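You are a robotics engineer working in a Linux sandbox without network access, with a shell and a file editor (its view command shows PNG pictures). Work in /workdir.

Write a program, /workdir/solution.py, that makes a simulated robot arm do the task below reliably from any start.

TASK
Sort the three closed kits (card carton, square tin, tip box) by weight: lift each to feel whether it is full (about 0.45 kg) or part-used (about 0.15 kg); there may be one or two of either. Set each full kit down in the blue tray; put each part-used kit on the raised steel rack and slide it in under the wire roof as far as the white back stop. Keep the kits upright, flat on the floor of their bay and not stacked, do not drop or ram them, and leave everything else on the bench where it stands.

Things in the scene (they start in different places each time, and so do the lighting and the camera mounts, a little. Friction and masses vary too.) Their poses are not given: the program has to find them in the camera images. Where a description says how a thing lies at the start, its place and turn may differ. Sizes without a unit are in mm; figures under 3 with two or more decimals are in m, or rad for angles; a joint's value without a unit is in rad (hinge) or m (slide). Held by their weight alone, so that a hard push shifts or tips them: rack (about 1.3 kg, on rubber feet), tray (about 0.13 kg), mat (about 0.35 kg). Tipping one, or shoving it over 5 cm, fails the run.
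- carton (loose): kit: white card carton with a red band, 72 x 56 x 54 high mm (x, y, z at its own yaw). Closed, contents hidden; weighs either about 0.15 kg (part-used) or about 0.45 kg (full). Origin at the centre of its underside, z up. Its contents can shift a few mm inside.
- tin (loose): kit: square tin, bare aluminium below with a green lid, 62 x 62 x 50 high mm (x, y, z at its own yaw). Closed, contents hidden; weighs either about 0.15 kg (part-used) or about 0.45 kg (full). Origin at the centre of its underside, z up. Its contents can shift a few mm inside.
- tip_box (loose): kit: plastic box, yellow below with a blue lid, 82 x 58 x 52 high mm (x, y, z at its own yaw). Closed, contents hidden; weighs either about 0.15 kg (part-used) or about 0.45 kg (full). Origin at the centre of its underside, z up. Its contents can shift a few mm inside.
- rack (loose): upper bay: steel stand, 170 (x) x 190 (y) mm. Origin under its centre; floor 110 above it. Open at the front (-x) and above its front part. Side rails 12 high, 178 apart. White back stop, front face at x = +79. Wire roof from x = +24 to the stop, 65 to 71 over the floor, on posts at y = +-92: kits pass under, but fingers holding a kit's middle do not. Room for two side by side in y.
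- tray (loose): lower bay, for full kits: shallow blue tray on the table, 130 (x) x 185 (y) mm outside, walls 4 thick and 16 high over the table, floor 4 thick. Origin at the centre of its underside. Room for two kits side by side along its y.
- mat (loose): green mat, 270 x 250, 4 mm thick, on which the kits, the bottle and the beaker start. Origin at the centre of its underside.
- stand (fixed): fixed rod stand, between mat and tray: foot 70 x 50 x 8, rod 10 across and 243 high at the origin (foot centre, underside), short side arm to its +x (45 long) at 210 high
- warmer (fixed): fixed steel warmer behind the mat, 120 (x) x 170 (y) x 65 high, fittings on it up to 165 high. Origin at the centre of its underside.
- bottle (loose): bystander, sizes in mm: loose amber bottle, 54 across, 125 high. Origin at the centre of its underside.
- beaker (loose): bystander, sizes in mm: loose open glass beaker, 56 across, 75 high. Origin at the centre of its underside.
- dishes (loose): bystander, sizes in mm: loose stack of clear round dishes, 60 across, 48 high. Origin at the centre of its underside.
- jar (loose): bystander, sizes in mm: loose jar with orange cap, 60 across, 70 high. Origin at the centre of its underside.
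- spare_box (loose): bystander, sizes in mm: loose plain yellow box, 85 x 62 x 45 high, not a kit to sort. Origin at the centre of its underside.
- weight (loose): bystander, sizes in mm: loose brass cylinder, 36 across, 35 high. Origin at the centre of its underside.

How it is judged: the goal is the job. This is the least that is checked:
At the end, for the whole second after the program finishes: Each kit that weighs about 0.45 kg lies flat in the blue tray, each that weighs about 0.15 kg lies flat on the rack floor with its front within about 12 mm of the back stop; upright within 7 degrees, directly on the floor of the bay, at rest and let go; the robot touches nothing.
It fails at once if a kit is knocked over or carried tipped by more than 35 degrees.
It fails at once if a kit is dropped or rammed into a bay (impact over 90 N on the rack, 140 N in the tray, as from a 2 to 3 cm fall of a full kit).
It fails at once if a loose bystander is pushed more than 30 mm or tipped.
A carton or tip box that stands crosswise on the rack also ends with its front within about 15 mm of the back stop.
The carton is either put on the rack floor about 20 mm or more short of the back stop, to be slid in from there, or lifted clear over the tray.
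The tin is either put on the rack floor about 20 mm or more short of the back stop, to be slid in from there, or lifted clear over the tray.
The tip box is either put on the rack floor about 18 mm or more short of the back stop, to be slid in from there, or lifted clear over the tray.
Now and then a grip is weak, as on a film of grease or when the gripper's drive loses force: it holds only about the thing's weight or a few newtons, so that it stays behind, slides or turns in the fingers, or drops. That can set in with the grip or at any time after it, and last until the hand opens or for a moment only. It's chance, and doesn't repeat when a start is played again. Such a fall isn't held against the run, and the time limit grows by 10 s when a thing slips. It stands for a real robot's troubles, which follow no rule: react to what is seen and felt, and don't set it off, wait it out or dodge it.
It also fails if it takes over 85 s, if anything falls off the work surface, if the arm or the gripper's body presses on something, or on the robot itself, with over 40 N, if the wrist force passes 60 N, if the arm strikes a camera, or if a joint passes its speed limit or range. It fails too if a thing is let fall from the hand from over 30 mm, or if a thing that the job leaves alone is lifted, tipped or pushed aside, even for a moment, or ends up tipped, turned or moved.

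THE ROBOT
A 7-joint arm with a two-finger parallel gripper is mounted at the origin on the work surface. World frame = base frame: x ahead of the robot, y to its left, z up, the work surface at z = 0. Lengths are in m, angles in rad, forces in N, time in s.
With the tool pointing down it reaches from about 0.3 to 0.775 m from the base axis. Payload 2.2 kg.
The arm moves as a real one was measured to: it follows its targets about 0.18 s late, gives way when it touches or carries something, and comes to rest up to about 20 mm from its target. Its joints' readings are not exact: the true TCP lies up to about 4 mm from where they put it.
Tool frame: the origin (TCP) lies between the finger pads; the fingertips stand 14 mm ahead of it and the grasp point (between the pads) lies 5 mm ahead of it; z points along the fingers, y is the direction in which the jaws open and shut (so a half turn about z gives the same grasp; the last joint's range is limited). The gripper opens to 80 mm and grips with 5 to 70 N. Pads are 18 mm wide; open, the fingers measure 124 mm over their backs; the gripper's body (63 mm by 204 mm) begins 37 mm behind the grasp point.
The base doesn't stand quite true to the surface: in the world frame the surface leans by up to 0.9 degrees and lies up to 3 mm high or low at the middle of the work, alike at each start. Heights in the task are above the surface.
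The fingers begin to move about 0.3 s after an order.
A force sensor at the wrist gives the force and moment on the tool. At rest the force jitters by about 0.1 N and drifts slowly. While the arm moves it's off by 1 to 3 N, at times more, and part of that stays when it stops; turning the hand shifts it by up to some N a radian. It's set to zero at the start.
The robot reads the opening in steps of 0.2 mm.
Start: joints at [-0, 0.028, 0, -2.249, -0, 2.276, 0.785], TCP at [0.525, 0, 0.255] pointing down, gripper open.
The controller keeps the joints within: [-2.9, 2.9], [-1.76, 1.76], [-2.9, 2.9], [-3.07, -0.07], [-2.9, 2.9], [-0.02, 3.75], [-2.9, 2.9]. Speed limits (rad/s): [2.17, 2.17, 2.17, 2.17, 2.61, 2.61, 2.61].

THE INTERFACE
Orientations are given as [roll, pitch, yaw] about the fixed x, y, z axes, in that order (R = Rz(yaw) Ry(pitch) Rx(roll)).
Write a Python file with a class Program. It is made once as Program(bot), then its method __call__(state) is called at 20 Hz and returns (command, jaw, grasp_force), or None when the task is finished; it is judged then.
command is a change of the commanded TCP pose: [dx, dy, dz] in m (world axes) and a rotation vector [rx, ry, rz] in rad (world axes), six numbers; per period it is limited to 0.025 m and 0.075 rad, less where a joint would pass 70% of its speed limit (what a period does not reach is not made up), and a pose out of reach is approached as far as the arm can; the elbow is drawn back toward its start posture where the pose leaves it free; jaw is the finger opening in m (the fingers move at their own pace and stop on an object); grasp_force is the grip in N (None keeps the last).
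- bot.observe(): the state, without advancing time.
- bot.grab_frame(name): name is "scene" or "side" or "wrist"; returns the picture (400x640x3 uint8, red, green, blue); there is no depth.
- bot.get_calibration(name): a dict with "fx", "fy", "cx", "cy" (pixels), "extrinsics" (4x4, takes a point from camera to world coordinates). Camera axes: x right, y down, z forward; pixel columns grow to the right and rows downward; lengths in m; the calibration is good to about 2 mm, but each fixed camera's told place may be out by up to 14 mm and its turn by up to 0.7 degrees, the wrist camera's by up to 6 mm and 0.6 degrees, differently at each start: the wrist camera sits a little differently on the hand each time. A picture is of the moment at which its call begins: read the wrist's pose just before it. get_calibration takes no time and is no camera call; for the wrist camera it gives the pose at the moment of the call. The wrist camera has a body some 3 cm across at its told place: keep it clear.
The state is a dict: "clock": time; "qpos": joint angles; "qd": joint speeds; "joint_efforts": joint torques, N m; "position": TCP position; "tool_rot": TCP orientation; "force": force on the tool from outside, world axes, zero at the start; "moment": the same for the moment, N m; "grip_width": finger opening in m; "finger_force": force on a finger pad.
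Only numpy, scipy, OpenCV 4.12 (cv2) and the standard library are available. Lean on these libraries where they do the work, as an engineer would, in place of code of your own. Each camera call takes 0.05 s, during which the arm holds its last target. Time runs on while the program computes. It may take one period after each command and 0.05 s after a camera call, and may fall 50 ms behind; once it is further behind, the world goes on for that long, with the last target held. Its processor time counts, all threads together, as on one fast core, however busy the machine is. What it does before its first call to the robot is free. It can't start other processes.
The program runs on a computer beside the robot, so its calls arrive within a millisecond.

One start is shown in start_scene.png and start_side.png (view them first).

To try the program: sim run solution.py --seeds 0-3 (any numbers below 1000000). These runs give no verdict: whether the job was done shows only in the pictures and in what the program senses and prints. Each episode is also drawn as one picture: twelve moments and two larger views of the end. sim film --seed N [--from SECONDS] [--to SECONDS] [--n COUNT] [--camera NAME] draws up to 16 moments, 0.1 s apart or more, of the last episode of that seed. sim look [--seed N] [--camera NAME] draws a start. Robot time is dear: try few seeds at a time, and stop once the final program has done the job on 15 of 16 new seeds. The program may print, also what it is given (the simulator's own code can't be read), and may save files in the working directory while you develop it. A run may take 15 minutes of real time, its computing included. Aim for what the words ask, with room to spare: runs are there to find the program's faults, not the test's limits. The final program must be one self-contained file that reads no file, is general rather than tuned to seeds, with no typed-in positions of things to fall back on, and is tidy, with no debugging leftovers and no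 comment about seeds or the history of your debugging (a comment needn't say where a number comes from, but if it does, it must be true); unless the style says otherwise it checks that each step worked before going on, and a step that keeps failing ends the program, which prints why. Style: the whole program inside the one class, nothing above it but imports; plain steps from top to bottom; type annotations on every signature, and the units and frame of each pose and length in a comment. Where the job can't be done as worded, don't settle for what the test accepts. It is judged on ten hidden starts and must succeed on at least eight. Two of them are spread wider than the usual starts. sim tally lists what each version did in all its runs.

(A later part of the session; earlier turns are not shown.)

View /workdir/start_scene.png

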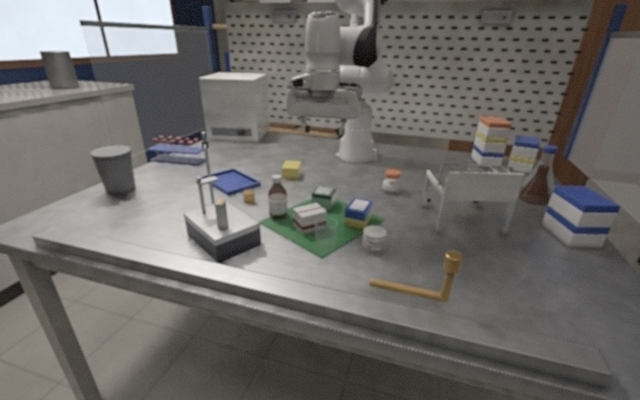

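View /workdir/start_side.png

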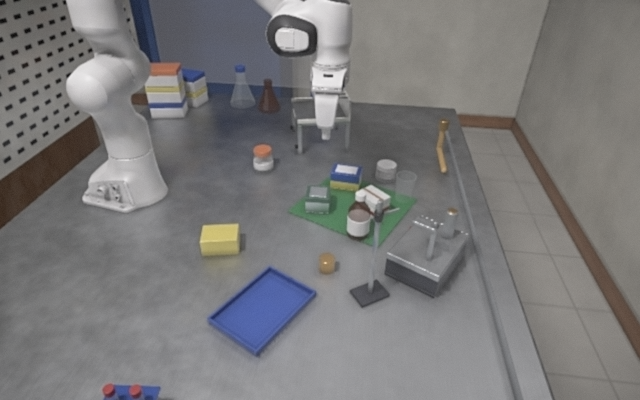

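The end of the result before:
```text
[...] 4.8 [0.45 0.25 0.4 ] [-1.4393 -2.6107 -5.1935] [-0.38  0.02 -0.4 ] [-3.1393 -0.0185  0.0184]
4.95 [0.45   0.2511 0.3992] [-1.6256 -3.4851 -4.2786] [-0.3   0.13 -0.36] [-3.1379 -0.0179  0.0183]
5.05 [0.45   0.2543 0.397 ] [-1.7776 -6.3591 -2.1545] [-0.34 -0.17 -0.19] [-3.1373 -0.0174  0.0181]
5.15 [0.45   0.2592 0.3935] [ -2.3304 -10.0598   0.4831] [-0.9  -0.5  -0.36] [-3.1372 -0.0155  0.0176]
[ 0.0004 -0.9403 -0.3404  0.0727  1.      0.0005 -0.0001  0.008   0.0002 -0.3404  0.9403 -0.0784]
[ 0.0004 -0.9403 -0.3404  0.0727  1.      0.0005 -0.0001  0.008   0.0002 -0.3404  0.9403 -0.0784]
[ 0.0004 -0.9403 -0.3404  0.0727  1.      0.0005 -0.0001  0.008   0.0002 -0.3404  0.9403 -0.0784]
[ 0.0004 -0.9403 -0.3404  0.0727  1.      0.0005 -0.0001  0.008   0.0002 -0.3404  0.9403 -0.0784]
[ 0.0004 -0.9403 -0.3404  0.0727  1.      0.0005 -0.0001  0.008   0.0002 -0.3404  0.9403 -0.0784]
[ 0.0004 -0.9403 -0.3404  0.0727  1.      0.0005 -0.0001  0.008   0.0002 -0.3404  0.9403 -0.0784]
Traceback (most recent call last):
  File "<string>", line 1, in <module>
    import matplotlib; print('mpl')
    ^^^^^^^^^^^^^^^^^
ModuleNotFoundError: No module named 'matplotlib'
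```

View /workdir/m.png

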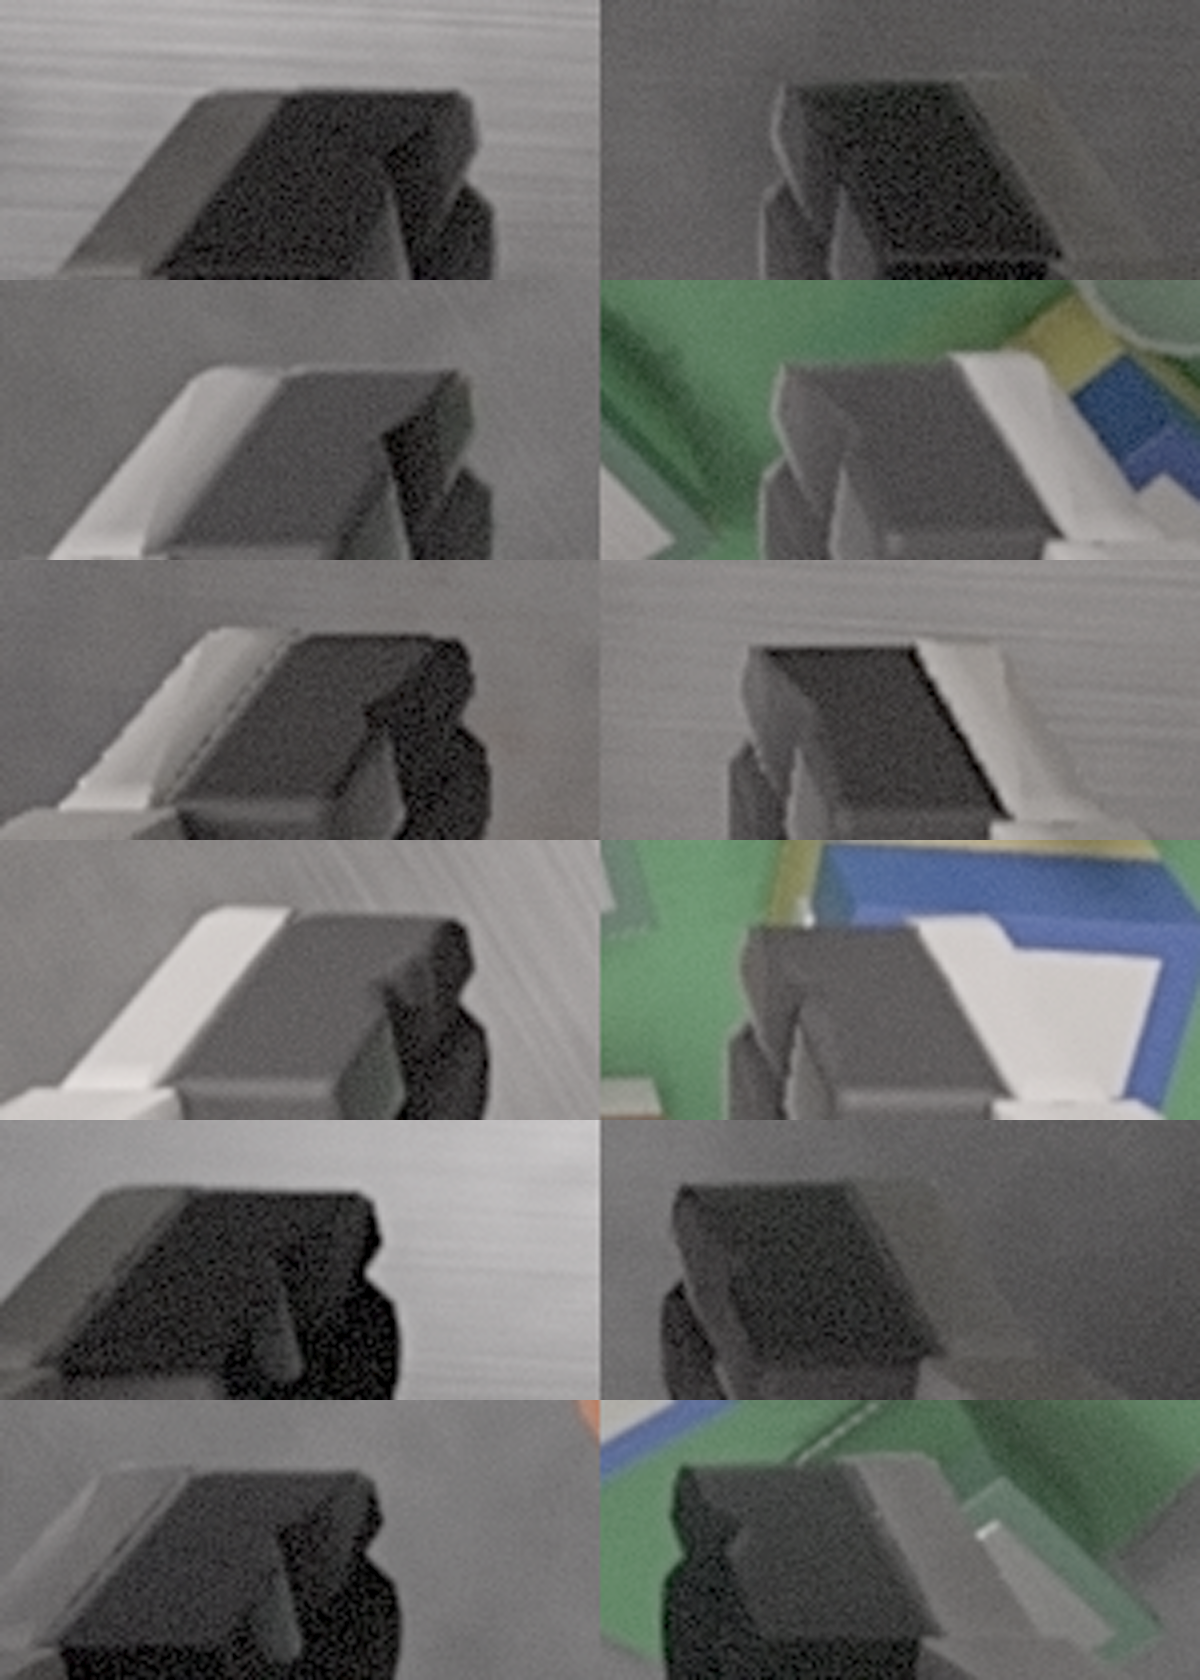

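```bash
cd /workdir; mkdir -p data2; cat > probe.py <<'E'
import numpy as np, pickle, time, os
from scipy.spatial.transform import Rotation as R
def ori(yaw,tilt=0): return R.from_euler('z',yaw)*R.from_euler('y',-tilt)*R.from_euler('x',np.pi)
class Program:
    def __init__(s,bot):
        s.bot=bot; s.g=s.run(); s.log=[]; s.shots=[]
        st=bot.observe(); s.st=st
        s.p=np.array(st['position']); s.R=R.from_euler('xyz',st['tool_rot'])
        s.hist=[(-1,s.p,s.R)]
    def __call__(s,st):
        s.st=st; s.log.append((dict(st),s.p.copy(),s.R.as_rotvec()))
        return next(s.g,None)
    def step(s,q,Rq,k=.15):
        c=np.r_[q-s.p,(Rq*s.R.inv()).as_rotvec()]; s.p=q; s.R=Rq
        t=s.st['clock']; s.hist.append((t,q,Rq))
        _,pd,Rd=[h for h in s.hist if h[0]<=t-.199][-1]
        e=np.r_[pd-s.st['position'],(Rd*R.from_euler('xyz',s.st['tool_rot']).inv()).as_rotvec()]
        return c+k*e,0.08,None
    def move(s,p,R1,T,w=6):
        p0=s.p.copy(); R0=s.R; rv=(R1*R0.inv()).as_rotvec()
        n=int(T*20)
        for i in range(1,n+1):
            u=i/n; u=u*u*(3-2*u)
            yield s.step(p0+(np.array(p)-p0)*u,R.from_rotvec(rv*u)*R0)
        for i in range(w): yield s.step(s.p,s.R)
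    def shot(s,n):
        st=s.bot.observe(); c=s.bot.get_calibration(n); s.shots.append((n,st,c,s.bot.grab_frame(n)))
    def run(s):
        for n in ('scene','side','wrist'): s.shot(n)
        for p,o,T in (((.47,-.27,.45),ori(0,.35),1.4),((.52,0,.42),ori(0,.35),1.0),((.52,.28,.48),ori(0,.35),1.1),((.52,0,.33),ori(.8,0),1.3),((.52,0,.33),ori(-.8,0),1.8)):
            yield from s.move(p,o,T)
            s.shot('wrist')
        for i in range(16): yield s.step(s.p,s.R)
        k=time.time_ns(); print('ID',k)
        pickle.dump((s.shots,s.log),open(f'/workdir/data2/{k}.pkl','wb'))
E
cat > run.sh <<'E'
#!/bin/bash
# usage: run.sh prog seeds dir
sim run $1 --seeds $2 > last.txt; awk -v d=$3 '/^seed [0-9]+:/{s=$2; sub(":","",s)} /^ *ID /{system("mv " d "/" $2 ".pkl " d "/seed" s ".pkl")}' last.txt; grep -v -e '^ *ID ' -e 'printed:' -e 'drawn, pic' last.txt
E
chmod +x run.sh; time ./run.sh probe.py 3-14 data2; ls data2
```

```text
seed 3: ran (10.6 s)
  peaks (forces smoothed over 0.04 s; joint_speed as a share of its limit): {'wrist_N': 2.46, 'joint_speed': 0.69}
seed 4: ran (10.6 s)
  peaks (forces smoothed over 0.04 s; joint_speed as a share of its limit): {'wrist_N': 2.46, 'joint_speed': 0.69}
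seed 5: ran (10.6 s)
  peaks (forces smoothed over 0.04 s; joint_speed as a share of its limit): {'wrist_N': 2.46, 'joint_speed': 0.69}
seed 6: ran (10.6 s)
  peaks (forces smoothed over 0.04 s; joint_speed as a share of its limit): {'wrist_N': 2.46, 'joint_speed': 0.69}
seed 7: ran (10.6 s)
  peaks (forces smoothed over 0.04 s; joint_speed as a share of its limit): {'wrist_N': 2.46, 'joint_speed': 0.69}
seed 8: ran (10.77 s, 0.17 s of it while the program computed)
  peaks (forces smoothed over 0.04 s; joint_speed as a share of its limit): {'wrist_N': 2.46, 'joint_speed': 0.69}
seed 9: ran (10.6 s)
  peaks (forces smoothed over 0.04 s; joint_speed as a share of its limit): {'wrist_N': 2.46, 'joint_speed': 0.69}
seed 10: ran (10.77 s, 0.17 s of it while the program computed)
  peaks (forces smoothed over 0.04 s; joint_speed as a share of its limit): {'wrist_N': 2.46, 'joint_speed': 0.69}
seed 11: ran (10.6 s)
  peaks (forces smoothed over 0.04 s; joint_speed as a share of its limit): {'wrist_N': 2.46, 'joint_speed': 0.69}
seed 12: ran (10.6 s)
  peaks (forces smoothed over 0.04 s; joint_speed as a share of its limit): {'wrist_N': 2.46, 'joint_speed': 0.69}
seed 13: ran (10.6 s)
  peaks (forces smoothed over 0.04 s; joint_speed as a share of its limit): {'wrist_N': 2.46, 'joint_speed': 0.69}
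seed 14: ran (10.6 s)
  peaks (forces smoothed over 0.04 s; joint_speed as a share of its limit): {'wrist_N': 2.46, 'joint_speed': 0.69}
12 run
seed10.pkl
seed11.pkl
seed12.pkl
seed13.pkl
seed14.pkl
seed3.pkl
seed4.pkl
seed5.pkl
seed6.pkl
seed7.pkl
seed8.pkl
seed9.pkl

real	1m7.560s
user	0m0.109s
sys	0m0.031s
```

```bash
cd /workdir; python3 -c "
import cv2,numpy as np,pickle,glob
np.set_printoptions(precision=4,suppress=True,linewidth=200)
D=[pickle.load(open(f'data2/seed{i}.pkl','rb')) for i in range(3,15)]
for k,n in ((4,'mat'),(5,'rack'),(3,'tray')):
    im=[d[0][k][3][...,::-1] for d in D]
    cv2.imwrite(f'm_{n}.png',np.vstack([np.hstack(im[i:i+3]) for i in (0,3,6,9)]))
for st,p,r in D[0][1][::3]: print(round(st['clock'],2),p,((st['position']-p)*1000).round(1),st['force'].round(2),st['tool_rot'])
"
```

View /workdir/m_mat.png

View /workdir/m_rack.png

View /workdir/m_tray.png

```text
0.0 [0.5242 0.     0.2527] [0. 0. 0.] [0. 0. 0.] [-3.1416  0.0041  0.    ]
0.3 [ 0.5225 -0.0086  0.259 ] [ 1.7  8.6 -6.3] [-0.09  0.08 -0.04] [-3.1416  0.0041  0.    ]
0.45 [ 0.5178 -0.0319  0.276 ] [  6.7  28.5 -22.5] [-0.26  0.89 -1.15] [ 3.1414  0.0019 -0.006 ]
0.6 [ 0.511  -0.0657  0.3007] [ 14.6  43.8 -36.7] [ 0.01  1.95 -0.99] [ 3.1408 -0.019  -0.0113]
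0.75 [ 0.5029 -0.1063  0.3303] [ 20.8  46.1 -40.3] [ 0.58  0.75 -0.65] [ 3.1373 -0.0675 -0.0096]
0.9 [ 0.4942 -0.1494  0.3619] [ 20.1  39.5 -35.2] [ 0.89  1.08 -1.25] [ 3.1276 -0.1355 -0.0056]
1.05 [ 0.4858 -0.1913  0.3925] [ 11.2  33.3 -27.6] [-0.06 -0.12 -1.25] [ 3.1256 -0.2005 -0.0036]
1.2 [ 0.4785 -0.2278  0.4192] [ -1.5  30.8 -22.8] [-1.01 -0.87 -0.4 ] [ 3.133  -0.2586 -0.0027]
1.35 [ 0.473  -0.255   0.4391] [ -9.2  27.  -17. ] [-1.16 -1.19  1.38] [ 3.1412 -0.3072 -0.0018]
1.5 [ 0.4702 -0.269   0.4493] [-11.4  17.2  -7.1] [-1.15 -0.74 -0.47] [-3.1374 -0.3434 -0.0005]
1.65 [ 0.47 -0.27  0.45] [-11.2   4.6   5.2] [-1.34 -0.66  0.79] [-3.1368 -0.3634  0.0009]
1.8 [ 0.47 -0.27  0.45] [-5.7  0.1  6.9] [-0.23 -0.7   0.29] [-3.1383 -0.3632  0.0017]
2.0 [ 0.4714 -0.2624  0.4492] [ 1.3 -8.5  1.2] [ 0.08 -0.27  0.05] [-3.1396 -0.3485  0.004 ]
2.15 [ 0.4778 -0.2278  0.4453] [ -0.9 -38.9   1.8] [-0.9  -1.6  -0.08] [ 3.1413 -0.3405  0.0137]
2.3 [ 0.4876 -0.175   0.4394] [ -0.9 -68.3   6.4] [ 0.61 -2.43  0.13] [-3.1378 -0.3337  0.0256]
2.45 [ 0.4987 -0.1148  0.4328] [  1.6 -77.6   8.1] [-0.42 -2.13  0.56] [-3.1233 -0.332   0.0168]
2.6 [ 0.5092 -0.0583  0.4265] [  1.9 -63.1   8.3] [ 0.78  0.06 -1.14] [-3.1166 -0.339   0.0079]
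2.75 [ 0.517  -0.0164  0.4218] [ -2.8 -34.2   6.4] [1.07 1.17 0.07] [-3.1259 -0.3452  0.0055]
2.9 [0.52 0.   0.42] [-7.5 -0.8  2.1] [-0.83  2.15 -1.29] [-3.1391 -0.35    0.0051]
3.05 [0.52 0.   0.42] [-8.6 16.  -1.7] [-0.24  1.55 -0.45] [ 3.1356 -0.3521  0.0034]
3.2 [0.52 0.   0.42] [-8.4  9.9 -1.7] [-0.04 -0.03 -0.34] [ 3.1352 -0.3539 -0.0063]
3.4 [0.52   0.0142 0.423 ] [ -8.2 -14.8  -4.1] [-0.44 -1.   -0.34] [ 3.1393 -0.3557 -0.0253]
3.55 [0.52   0.0511 0.431 ] [ -7.6 -46.8 -10.7] [-0.96 -1.03 -0.38] [ 3.139  -0.3581 -0.016 ]
3.7 [0.52   0.1022 0.4419] [ -4.  -67.8 -14.4] [ 0.46 -1.7  -0.34] [ 3.1387 -0.3695  0.0016]
3.85 [0.52   0.159  0.4541] [ -2.  -69.1 -15.1] [-0.46 -1.19 -0.39] [ 3.1381 -0.3689  0.012 ]
4.0 [0.52   0.213  0.4656] [ -3.4 -57.4 -12.8] [ 0.35 -0.85  0.7 ] [ 3.1358 -0.3625  0.0164]
4.15 [0.52   0.2556 0.4748] [ -5.6 -39.7  -8.5] [ 0.19  0.72 -0.64] [ 3.1339 -0.3567  0.0156]
4.3 [0.52   0.2783 0.4796] [ -4.9 -16.9  -3.1] [0.07 1.1  0.49] [ 3.136  -0.3514  0.0107]
4.45 [0.52 0.28 0.48] [0.2 6.  1.3] [-0.8   1.26  0.89] [-3.1401 -0.3447  0.0037]
4.6 [0.52 0.28 0.48] [ 7.2 10.   0.6] [0.11 0.55 0.27] [-3.1336 -0.3386 -0.0027]
4.8 [0.52   0.2753 0.4775] [11.5  8.7  2.3] [-0.21 -0.04 -0.81] [-3.1314 -0.3361 -0.0148]
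4.95 [0.52   0.2529 0.4655] [12.5 28.  13.6] [-0.91  1.17  0.29] [-3.1335 -0.3346 -0.0135]
5.1 [0.52   0.2168 0.4461] [11.9 46.4 23.6] [-0.35  0.38  0.19] [ 3.1176 -0.314   0.0476]
5.25 [0.52   0.1721 0.4222] [ 8.9 54.4 29.3] [ 0.3  -0.54  0.58] [ 3.0951 -0.2648  0.1557]
5.4 [0.52   0.1239 0.3964] [ 5.1 51.9 31. ] [0.02 1.01 0.58] [ 3.0899 -0.2083  0.2902]
5.55 [0.52   0.0774 0.3715] [-0.1 42.8 28. ] [ 0.78 -0.71 -1.31] [ 3.0973 -0.1496  0.4335]
5.7 [0.52   0.0379 0.3503] [-6.1 30.8 22.1] [-1.27  0.72  0.33] [ 3.1115 -0.0976  0.5715]
5.85 [0.52   0.0103 0.3355] [-10.9  18.8  15.6] [-1.49 -1.01 -0.52] [ 3.1262 -0.0608  0.6907]
6.0 [0.52 0.   0.33] [-10.9   5.7   4.3] [-1.87 -0.68 -1.09] [-3.1403 -0.0356  0.7759]
6.15 [0.52 0.   0.33] [-9.6 -1.6 -7.5] [-1.35 -0.65 -1.06] [-3.1268 -0.0186  0.8148]
6.3 [0.52 0.   0.33] [-4.5 -0.3 -9.1] [-0.91  0.08 -0.45] [-3.1271 -0.0147  0.8226]
6.5 [0.52 0.   0.33] [ 0.6  1.4 -3.7] [-1.08  0.36 -0.18] [-3.1328 -0.0107  0.8311]
6.65 [0.52 0.   0.33] [ 1.9  1.3 -0.2] [-0.85  0.82 -0.29] [-3.1348 -0.0082  0.8088]
6.8 [0.52 0.   0.33] [2.  1.  1.3] [-0.84  0.17 -0.83] [-3.1365 -0.0032  0.7231]
6.95 [0.52 0.   0.33] [1.5 0.8 1.2] [-0.84  0.36 -0.84] [-3.137   0.0012  0.5869]
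7.1 [0.52 0.   0.33] [1.1 0.3 1. ] [ 0.08  0.22 -0.72] [-3.137   0.0042  0.4143]
7.25 [0.52 0.   0.33] [ 0.9 -0.4  1. ] [-0.07 -0.02 -0.47] [-3.1382  0.006   0.219 ]
7.4 [0.52 0.   0.33] [ 0.9 -0.9  1. ] [-0.37 -0.   -0.86] [-3.14    0.0066  0.0134]
7.55 [0.52 0.   0.33] [ 0.9 -1.2  1. ] [ 0.42 -0.6  -1.05] [ 3.1413  0.0066 -0.1914]
7.7 [0.52 0.   0.33] [ 0.9 -1.2  1. ] [ 0.12 -0.87 -0.55] [ 3.1396  0.0062 -0.3845]
7.85 [0.52 0.   0.33] [ 0.9 -1.   1. ] [-0.07 -1.55 -0.1 ] [ 3.1382  0.0055 -0.5551]
8.0 [0.52 0.   0.33] [ 0.9 -0.8  1. ] [-0.2  -0.8  -0.51] [ 3.1372  0.0048 -0.6925]
8.15 [0.52 0.   0.33] [ 0.9 -0.7  1. ] [ 0.23 -1.04 -0.58] [ 3.1366  0.0041 -0.7856]
8.3 [0.52 0.   0.33] [ 0.8 -0.6  0.9] [ 0.15 -0.92 -0.26] [ 3.1361  0.004  -0.825 ]
8.45 [0.52 0.   0.33] [ 0.4 -0.7  0.3] [ 0.3  -1.19 -0.6 ] [ 3.1351  0.0048 -0.8293]
8.65 [0.52 0.   0.33] [-0.1 -0.1 -0.4] [ 0.41 -0.88 -0.59] [ 3.1339  0.0058 -0.8282]
8.8 [0.52 0.   0.33] [-0.1  0.5 -0.6] [ 0.17 -0.77 -0.55] [ 3.1343  0.0054 -0.827 ]
8.95 [0.52 0.   0.33] [ 0.4  1.  -0.8] [ 0.27 -0.82 -0.52] [ 3.1366  0.0032 -0.826 ]
9.1 [0.52 0.   0.33] [ 0.9  1.2 -1. ] [ 0.53 -0.74 -0.57] [ 3.1387  0.0013 -0.8201]
9.25 [0.52 0.   0.33] [ 1.1  1.1 -1.1] [-0.   -0.87 -0.27] [ 3.1399  0.0002 -0.81  ]
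```

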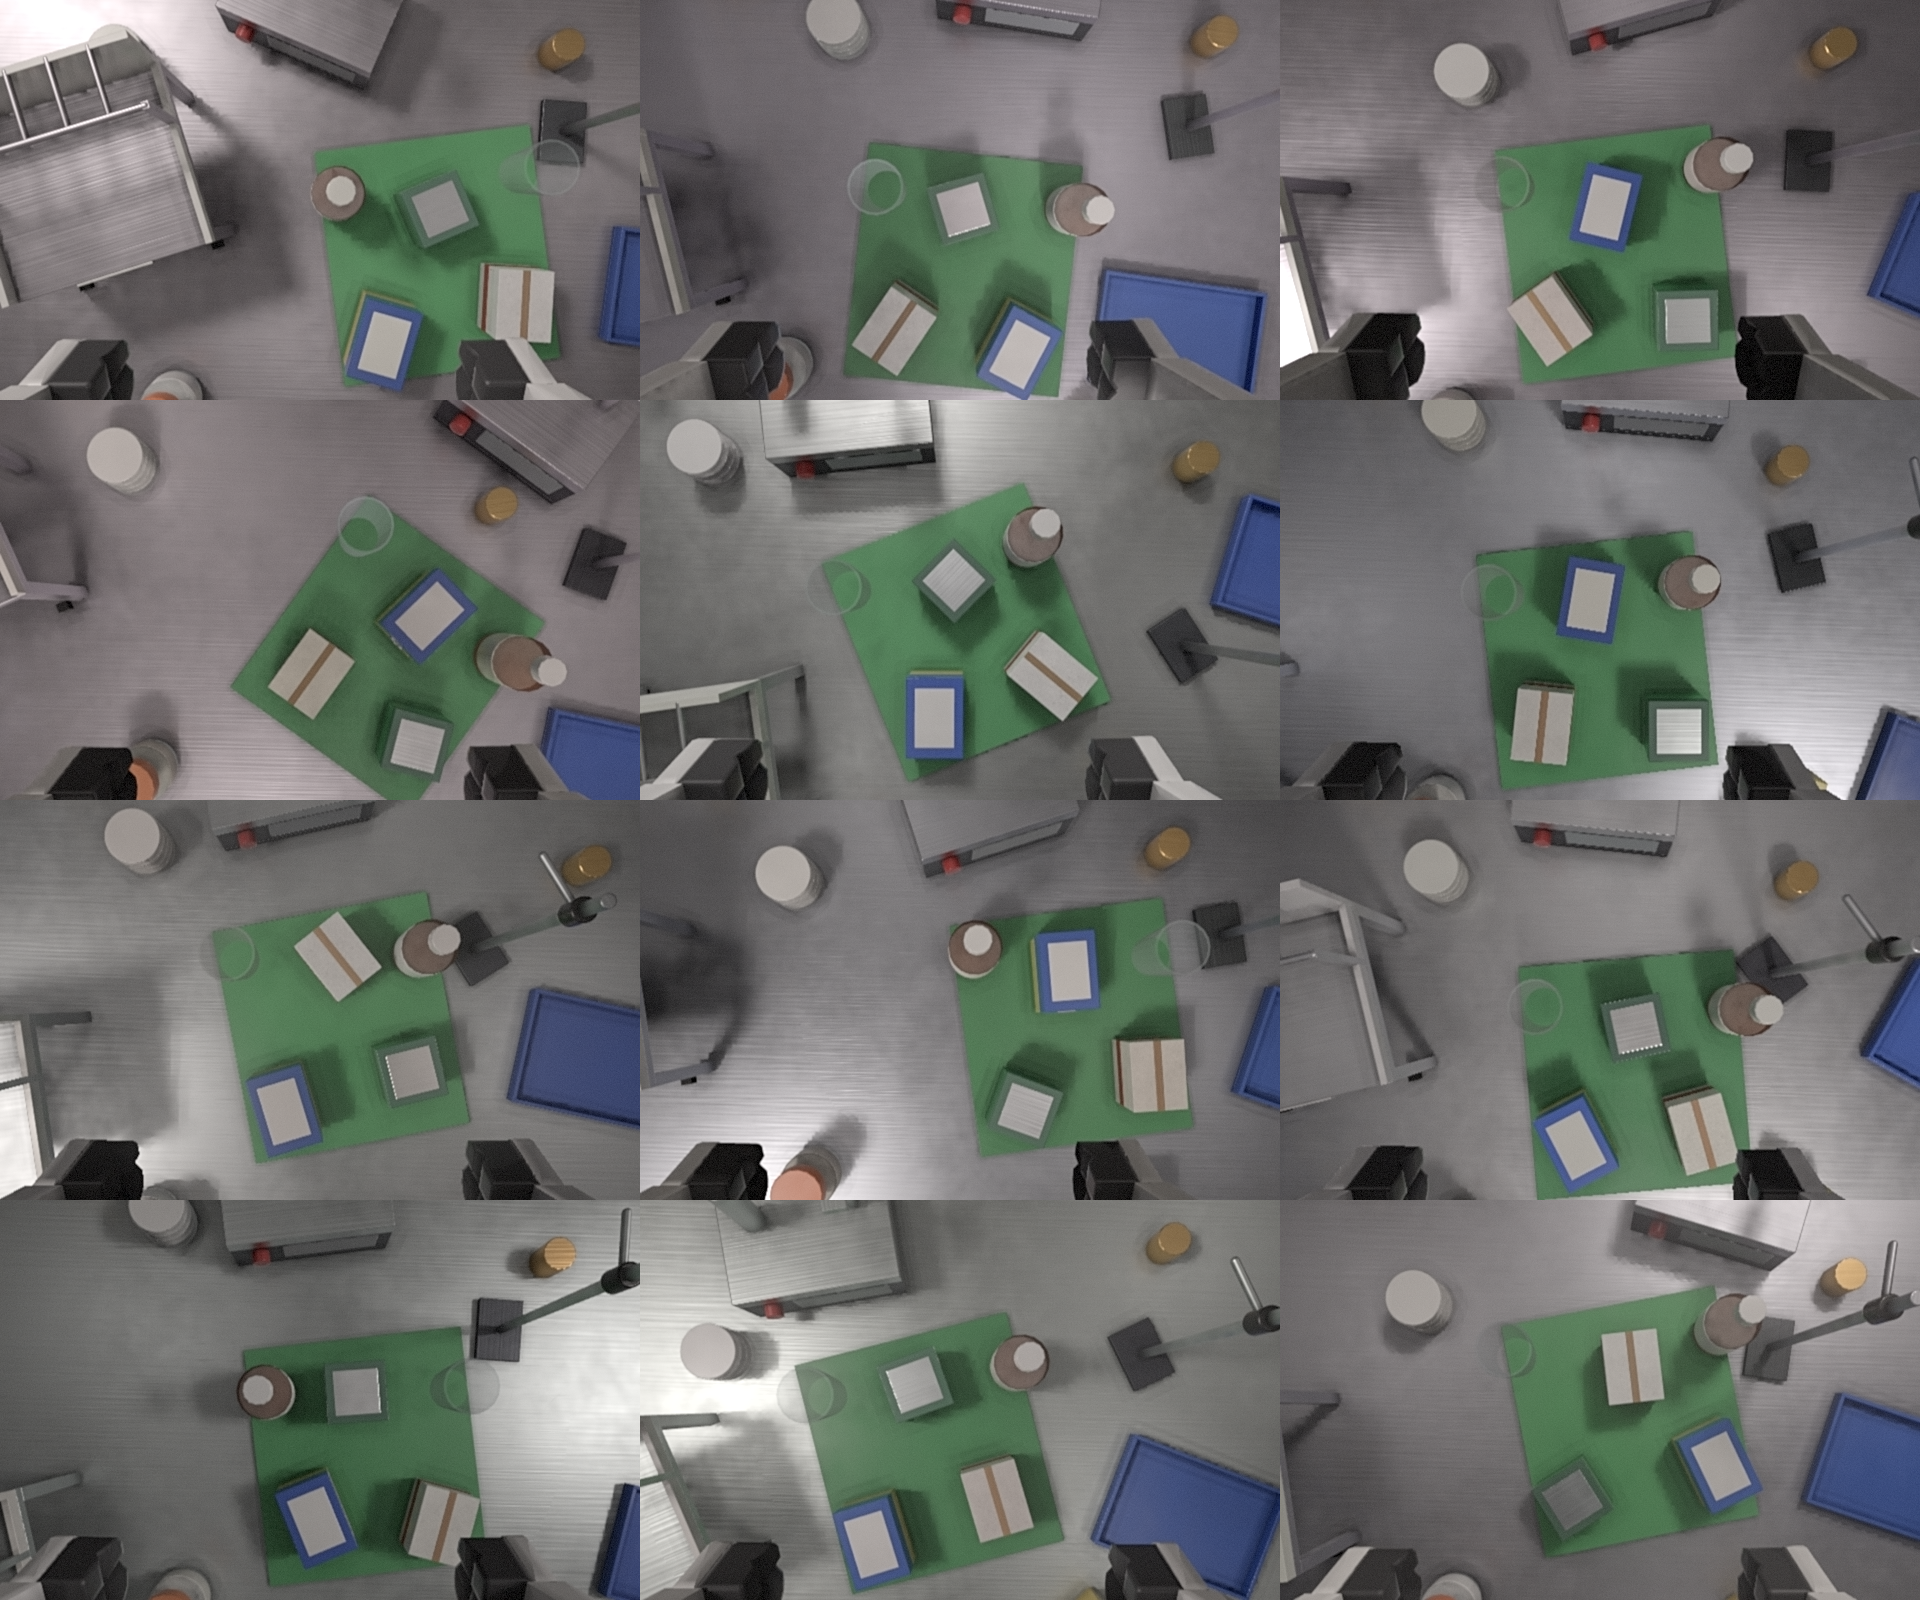

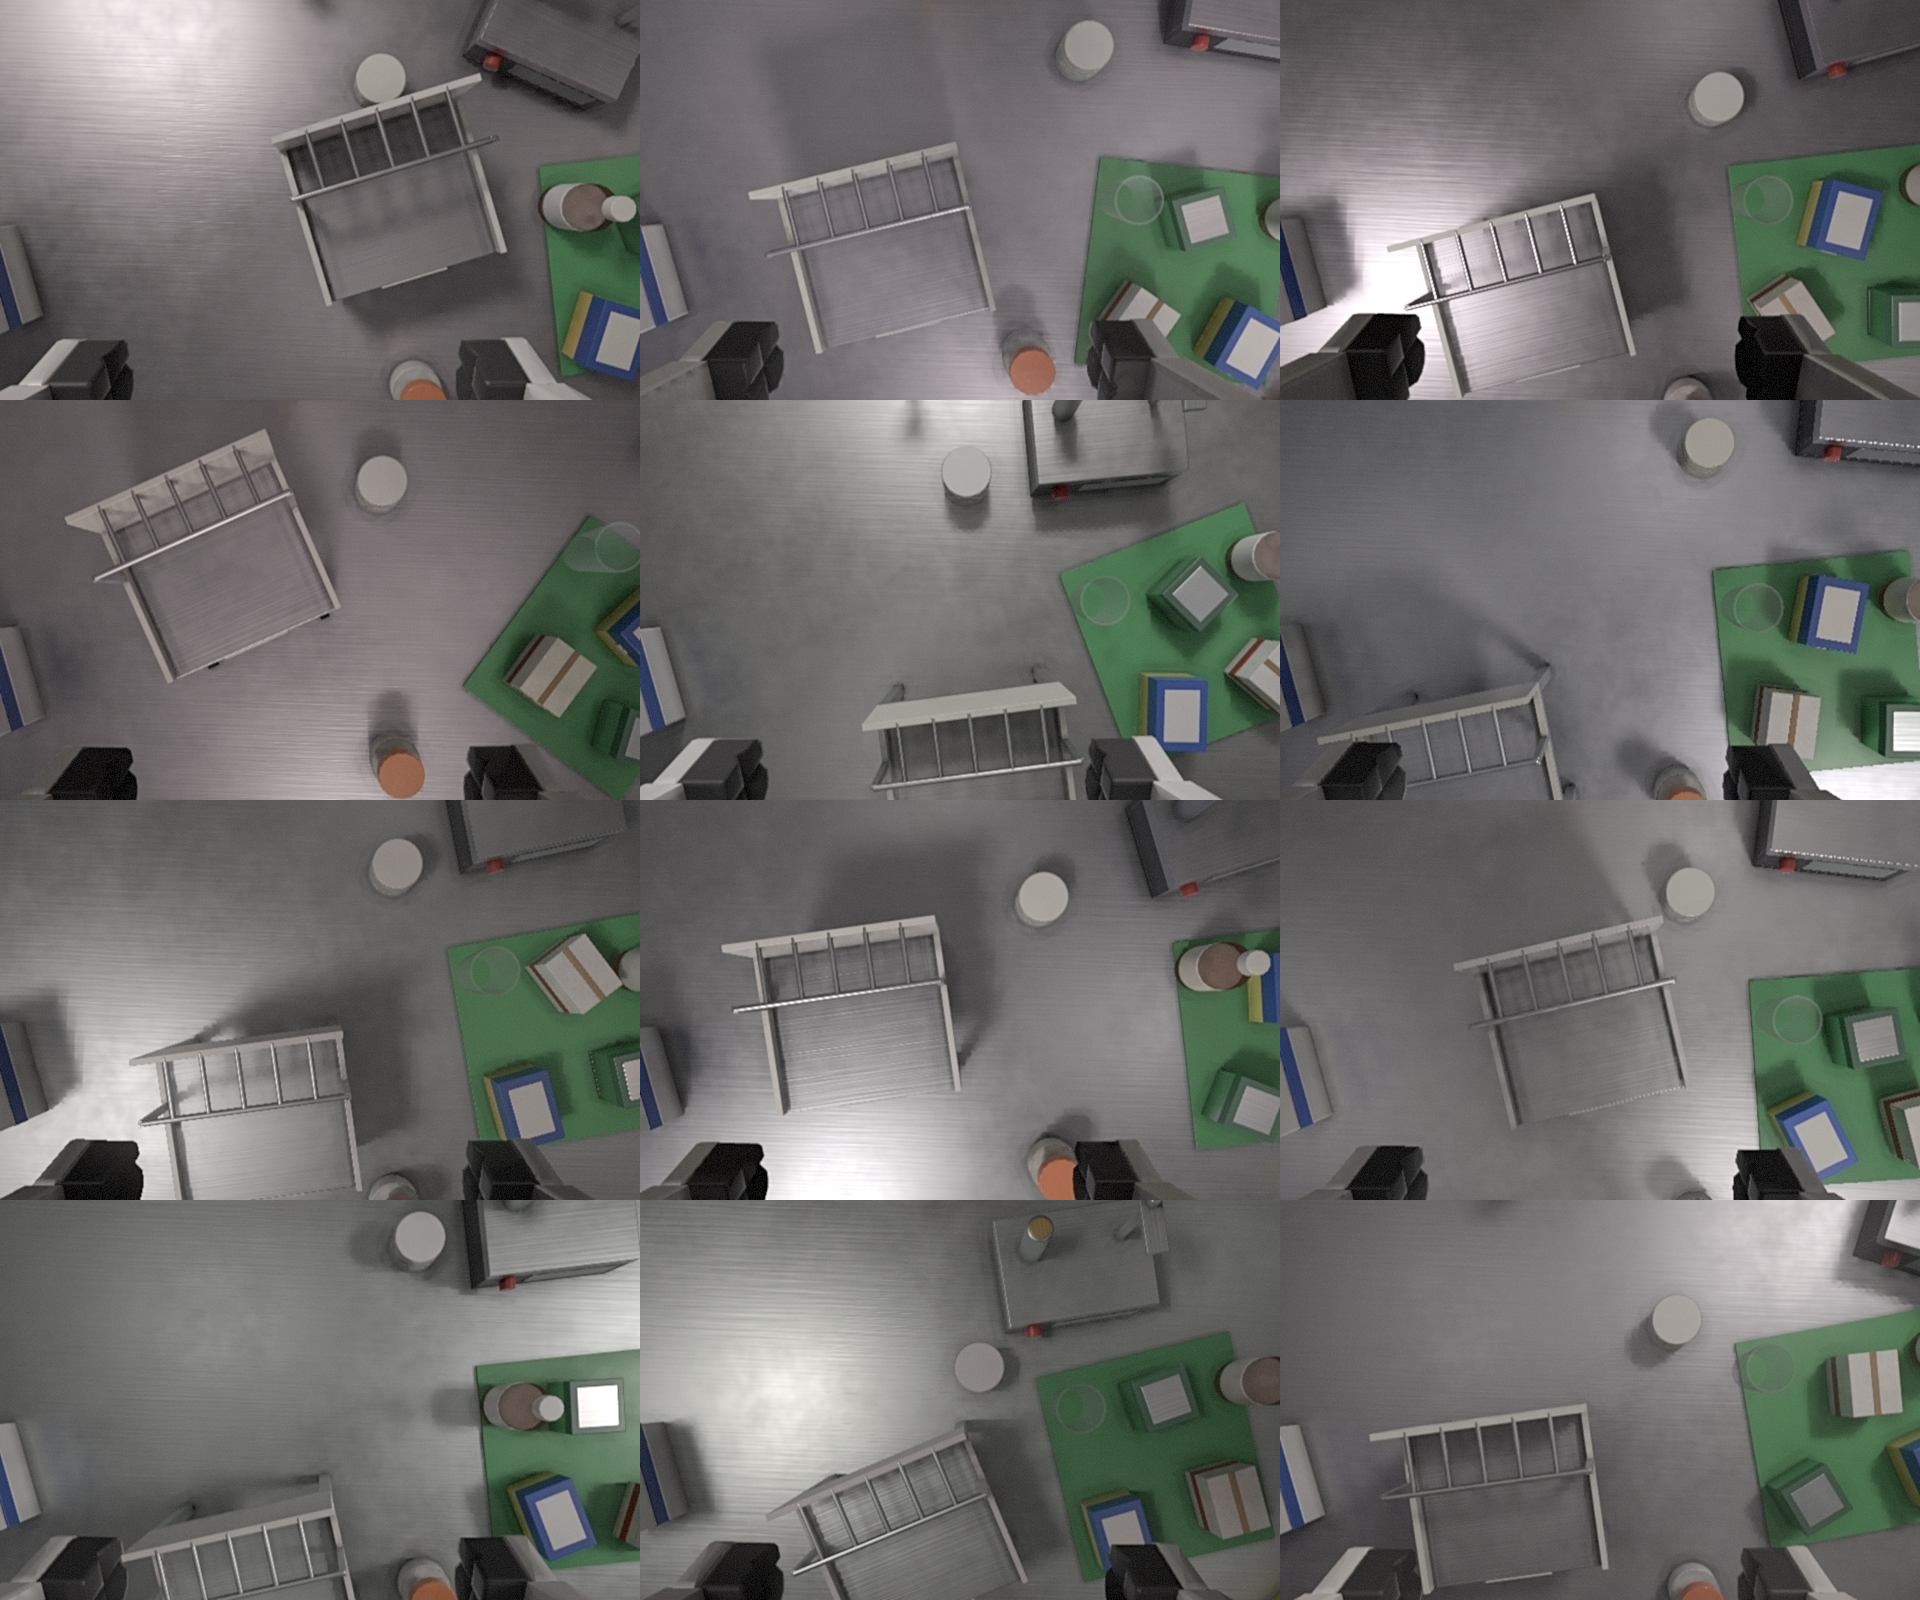

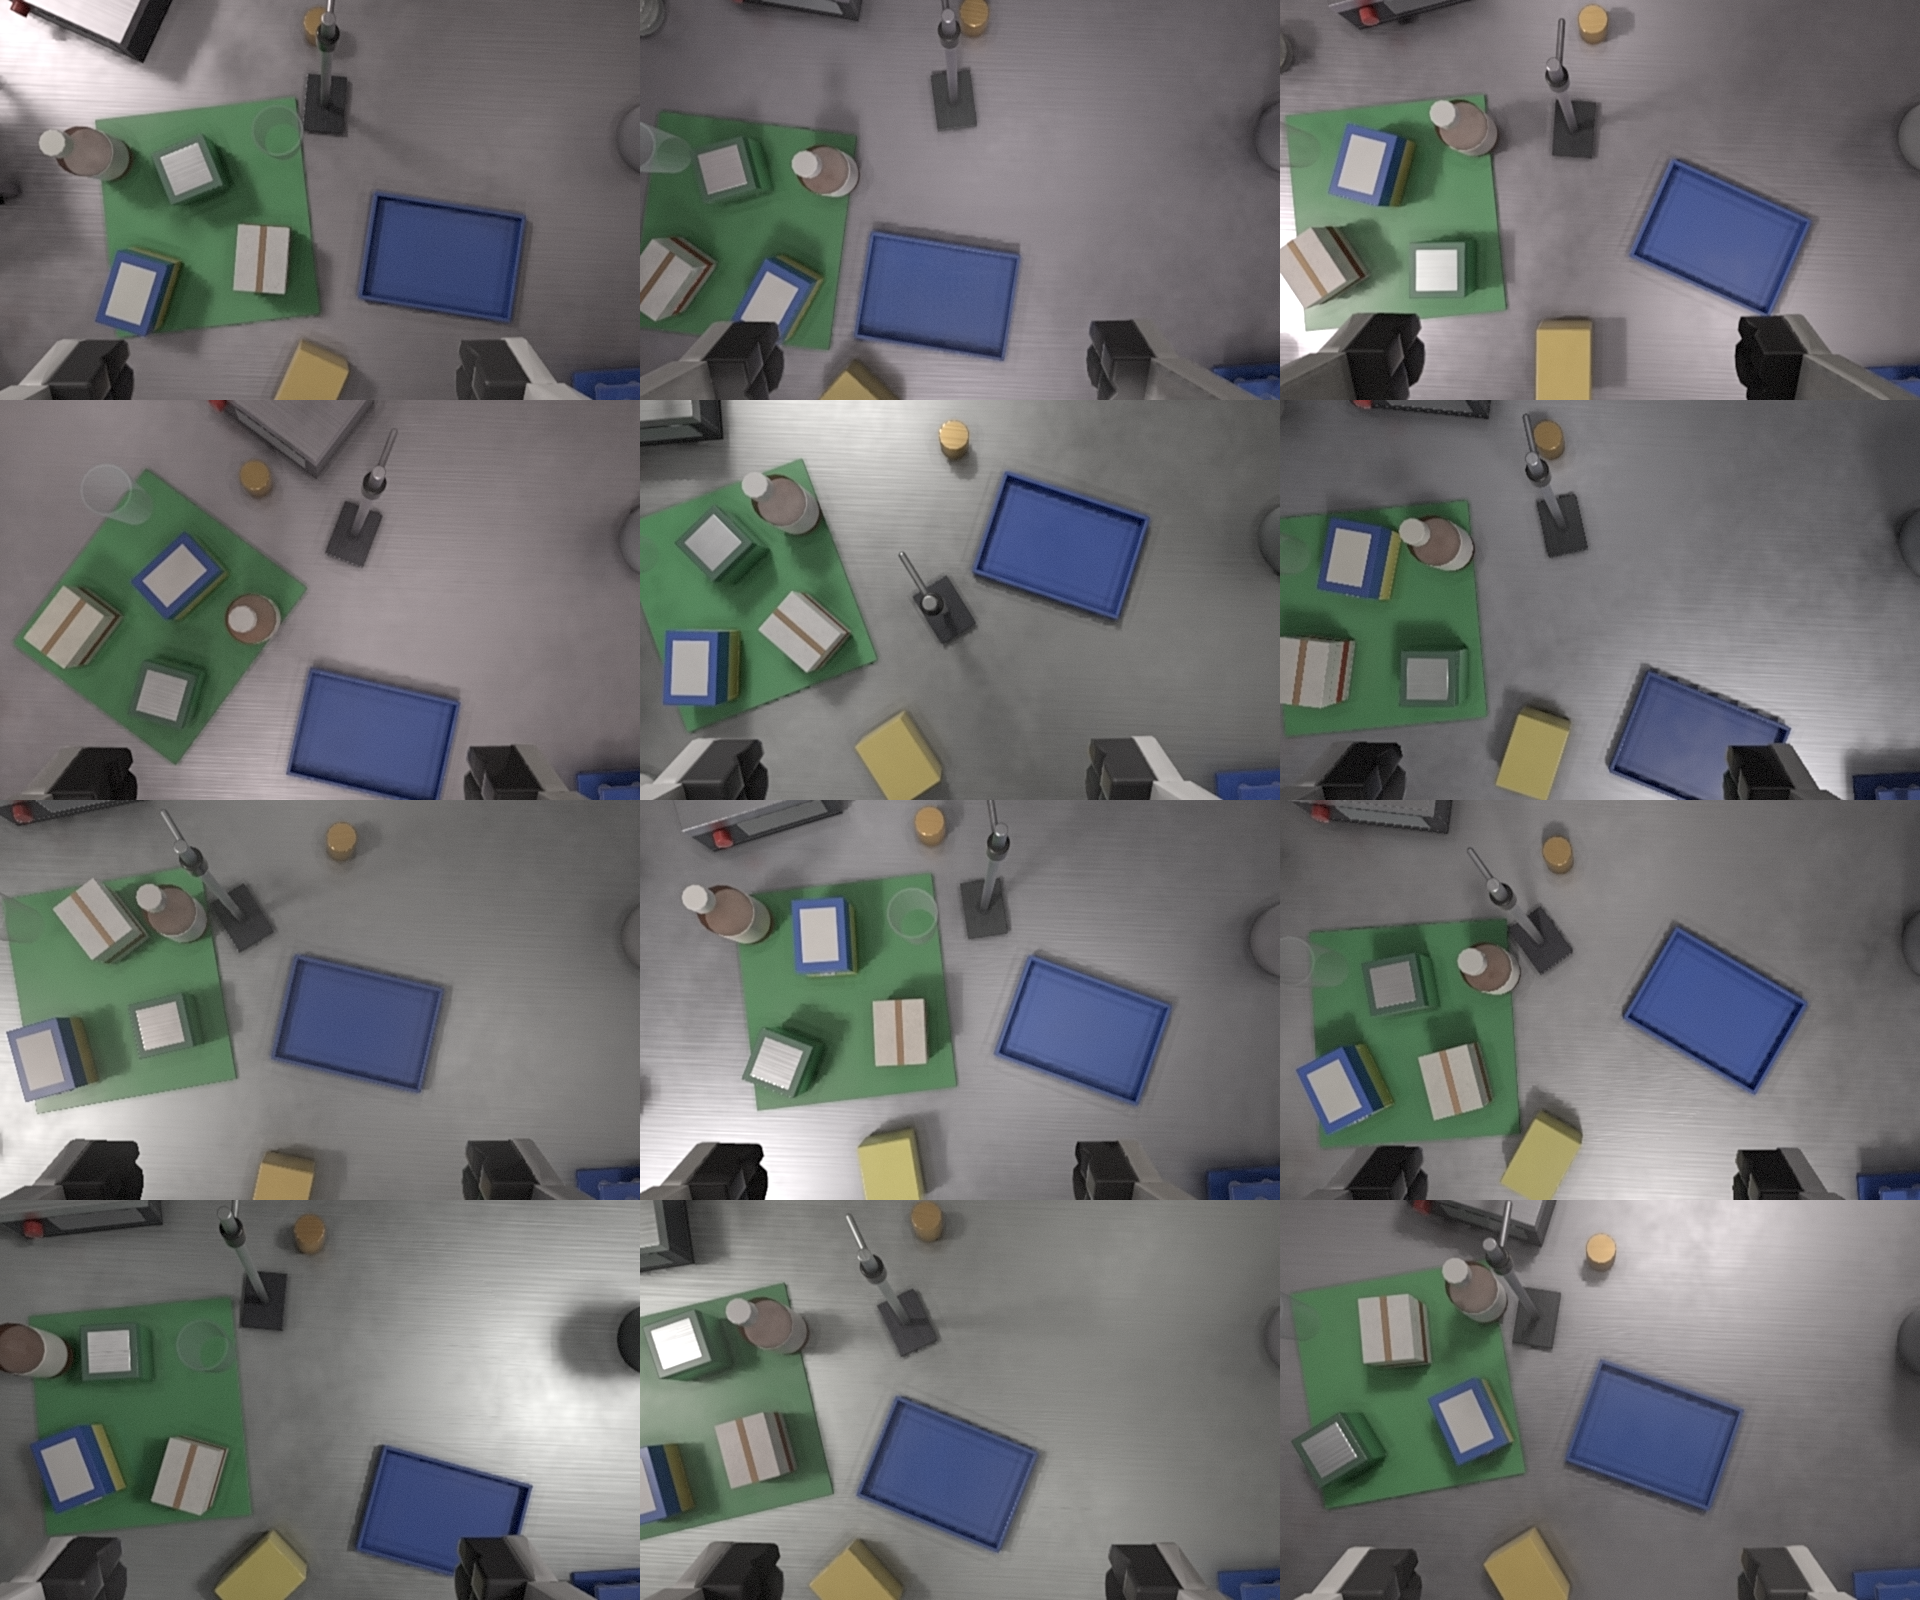

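```bash
cd /workdir; cat > u.py <<'E'
import cv2,numpy as np,pickle
from scipy.spatial.transform import Rotation as R
np.set_printoptions(precision=4,suppress=True,linewidth=200)
def load(i): return pickle.load(open(f'data2/seed{i}.pkl','rb'))[0]
def P(sh):
    c=sh[2]; K=np.array([[c['fx'],0,c['cx']],[0,c['fy'],c['cy']],[0,0,1]]); return K@np.linalg.inv(c['extrinsics'])[:3]
def back(sh,uv,z):
    H=P(sh)@np.array([[1,0,0],[0,1,0],[0,0,z],[0,0,1]]); p=np.linalg.solve(H,[*uv,1]); return p[:2]/p[2]
def rect(sh,z,c,yaw,half,res):
    n=int(2*half/res); cs,sn=np.cos(yaw),np.sin(yaw)
    A=np.array([[cs,-sn,c[0]],[sn,cs,c[1]],[0,0,z],[0,0,1]])@np.array([[0,-res,half],[-res,0,half],[0,0,1]])
    im=cv2.warpPerspective(sh[3],P(sh)@A,(n,n),flags=cv2.INTER_CUBIC|cv2.WARP_INVERSE_MAP)
    im=im[...,::-1].copy()
    for k in range(0,n,int(round(.01/res))):
        im[k,:6]=im[:6,k]=im[k,n//2-2:n//2+2]=im[n//2-2:n//2+2,k]=(0,0,255)
    return im
E
python3 -c "
from u import *
s=load(10); a=s[5]
c=(back(a,(143,312),.122)+back(a,(318,290),.122))/2; d=back(a,(143,312),.122)-back(a,(318,290),.122); yaw=np.arctan2(d[1],d[0])-np.pi/2
c=c+.085*np.array([np.cos(yaw),np.sin(yaw)]); print(c,yaw)
r1=np.hstack([rect(a,z,c,yaw,.12,.0004)[:600,:600] for z in (.122,.181)])
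s=load(8); a=s[4]
r2=np.hstack([rect(a,z,back(a,uv,z),y,.05,.00025)[:400,:400] for uv,z,y in (((311,200),.056,-.15),((398,330),.054,0),((262,326),.058,-.05))])
s=load(3);s2=load(6)
r3=np.hstack([cv2.resize(x[...,::-1],(400,400),interpolation=cv2.INTER_CUBIC) for x in (load(7)[1][3][120:280,300:460],s[5][3][140:260,520:640],load(14)[1][3][120:280,300:460])])
cv2.imwrite('m.png',np.vstack([r1,r2,r3]))
"
```

View /workdir/m.png

```text
[0.5527 0.3879] 0.12430682087964717
```

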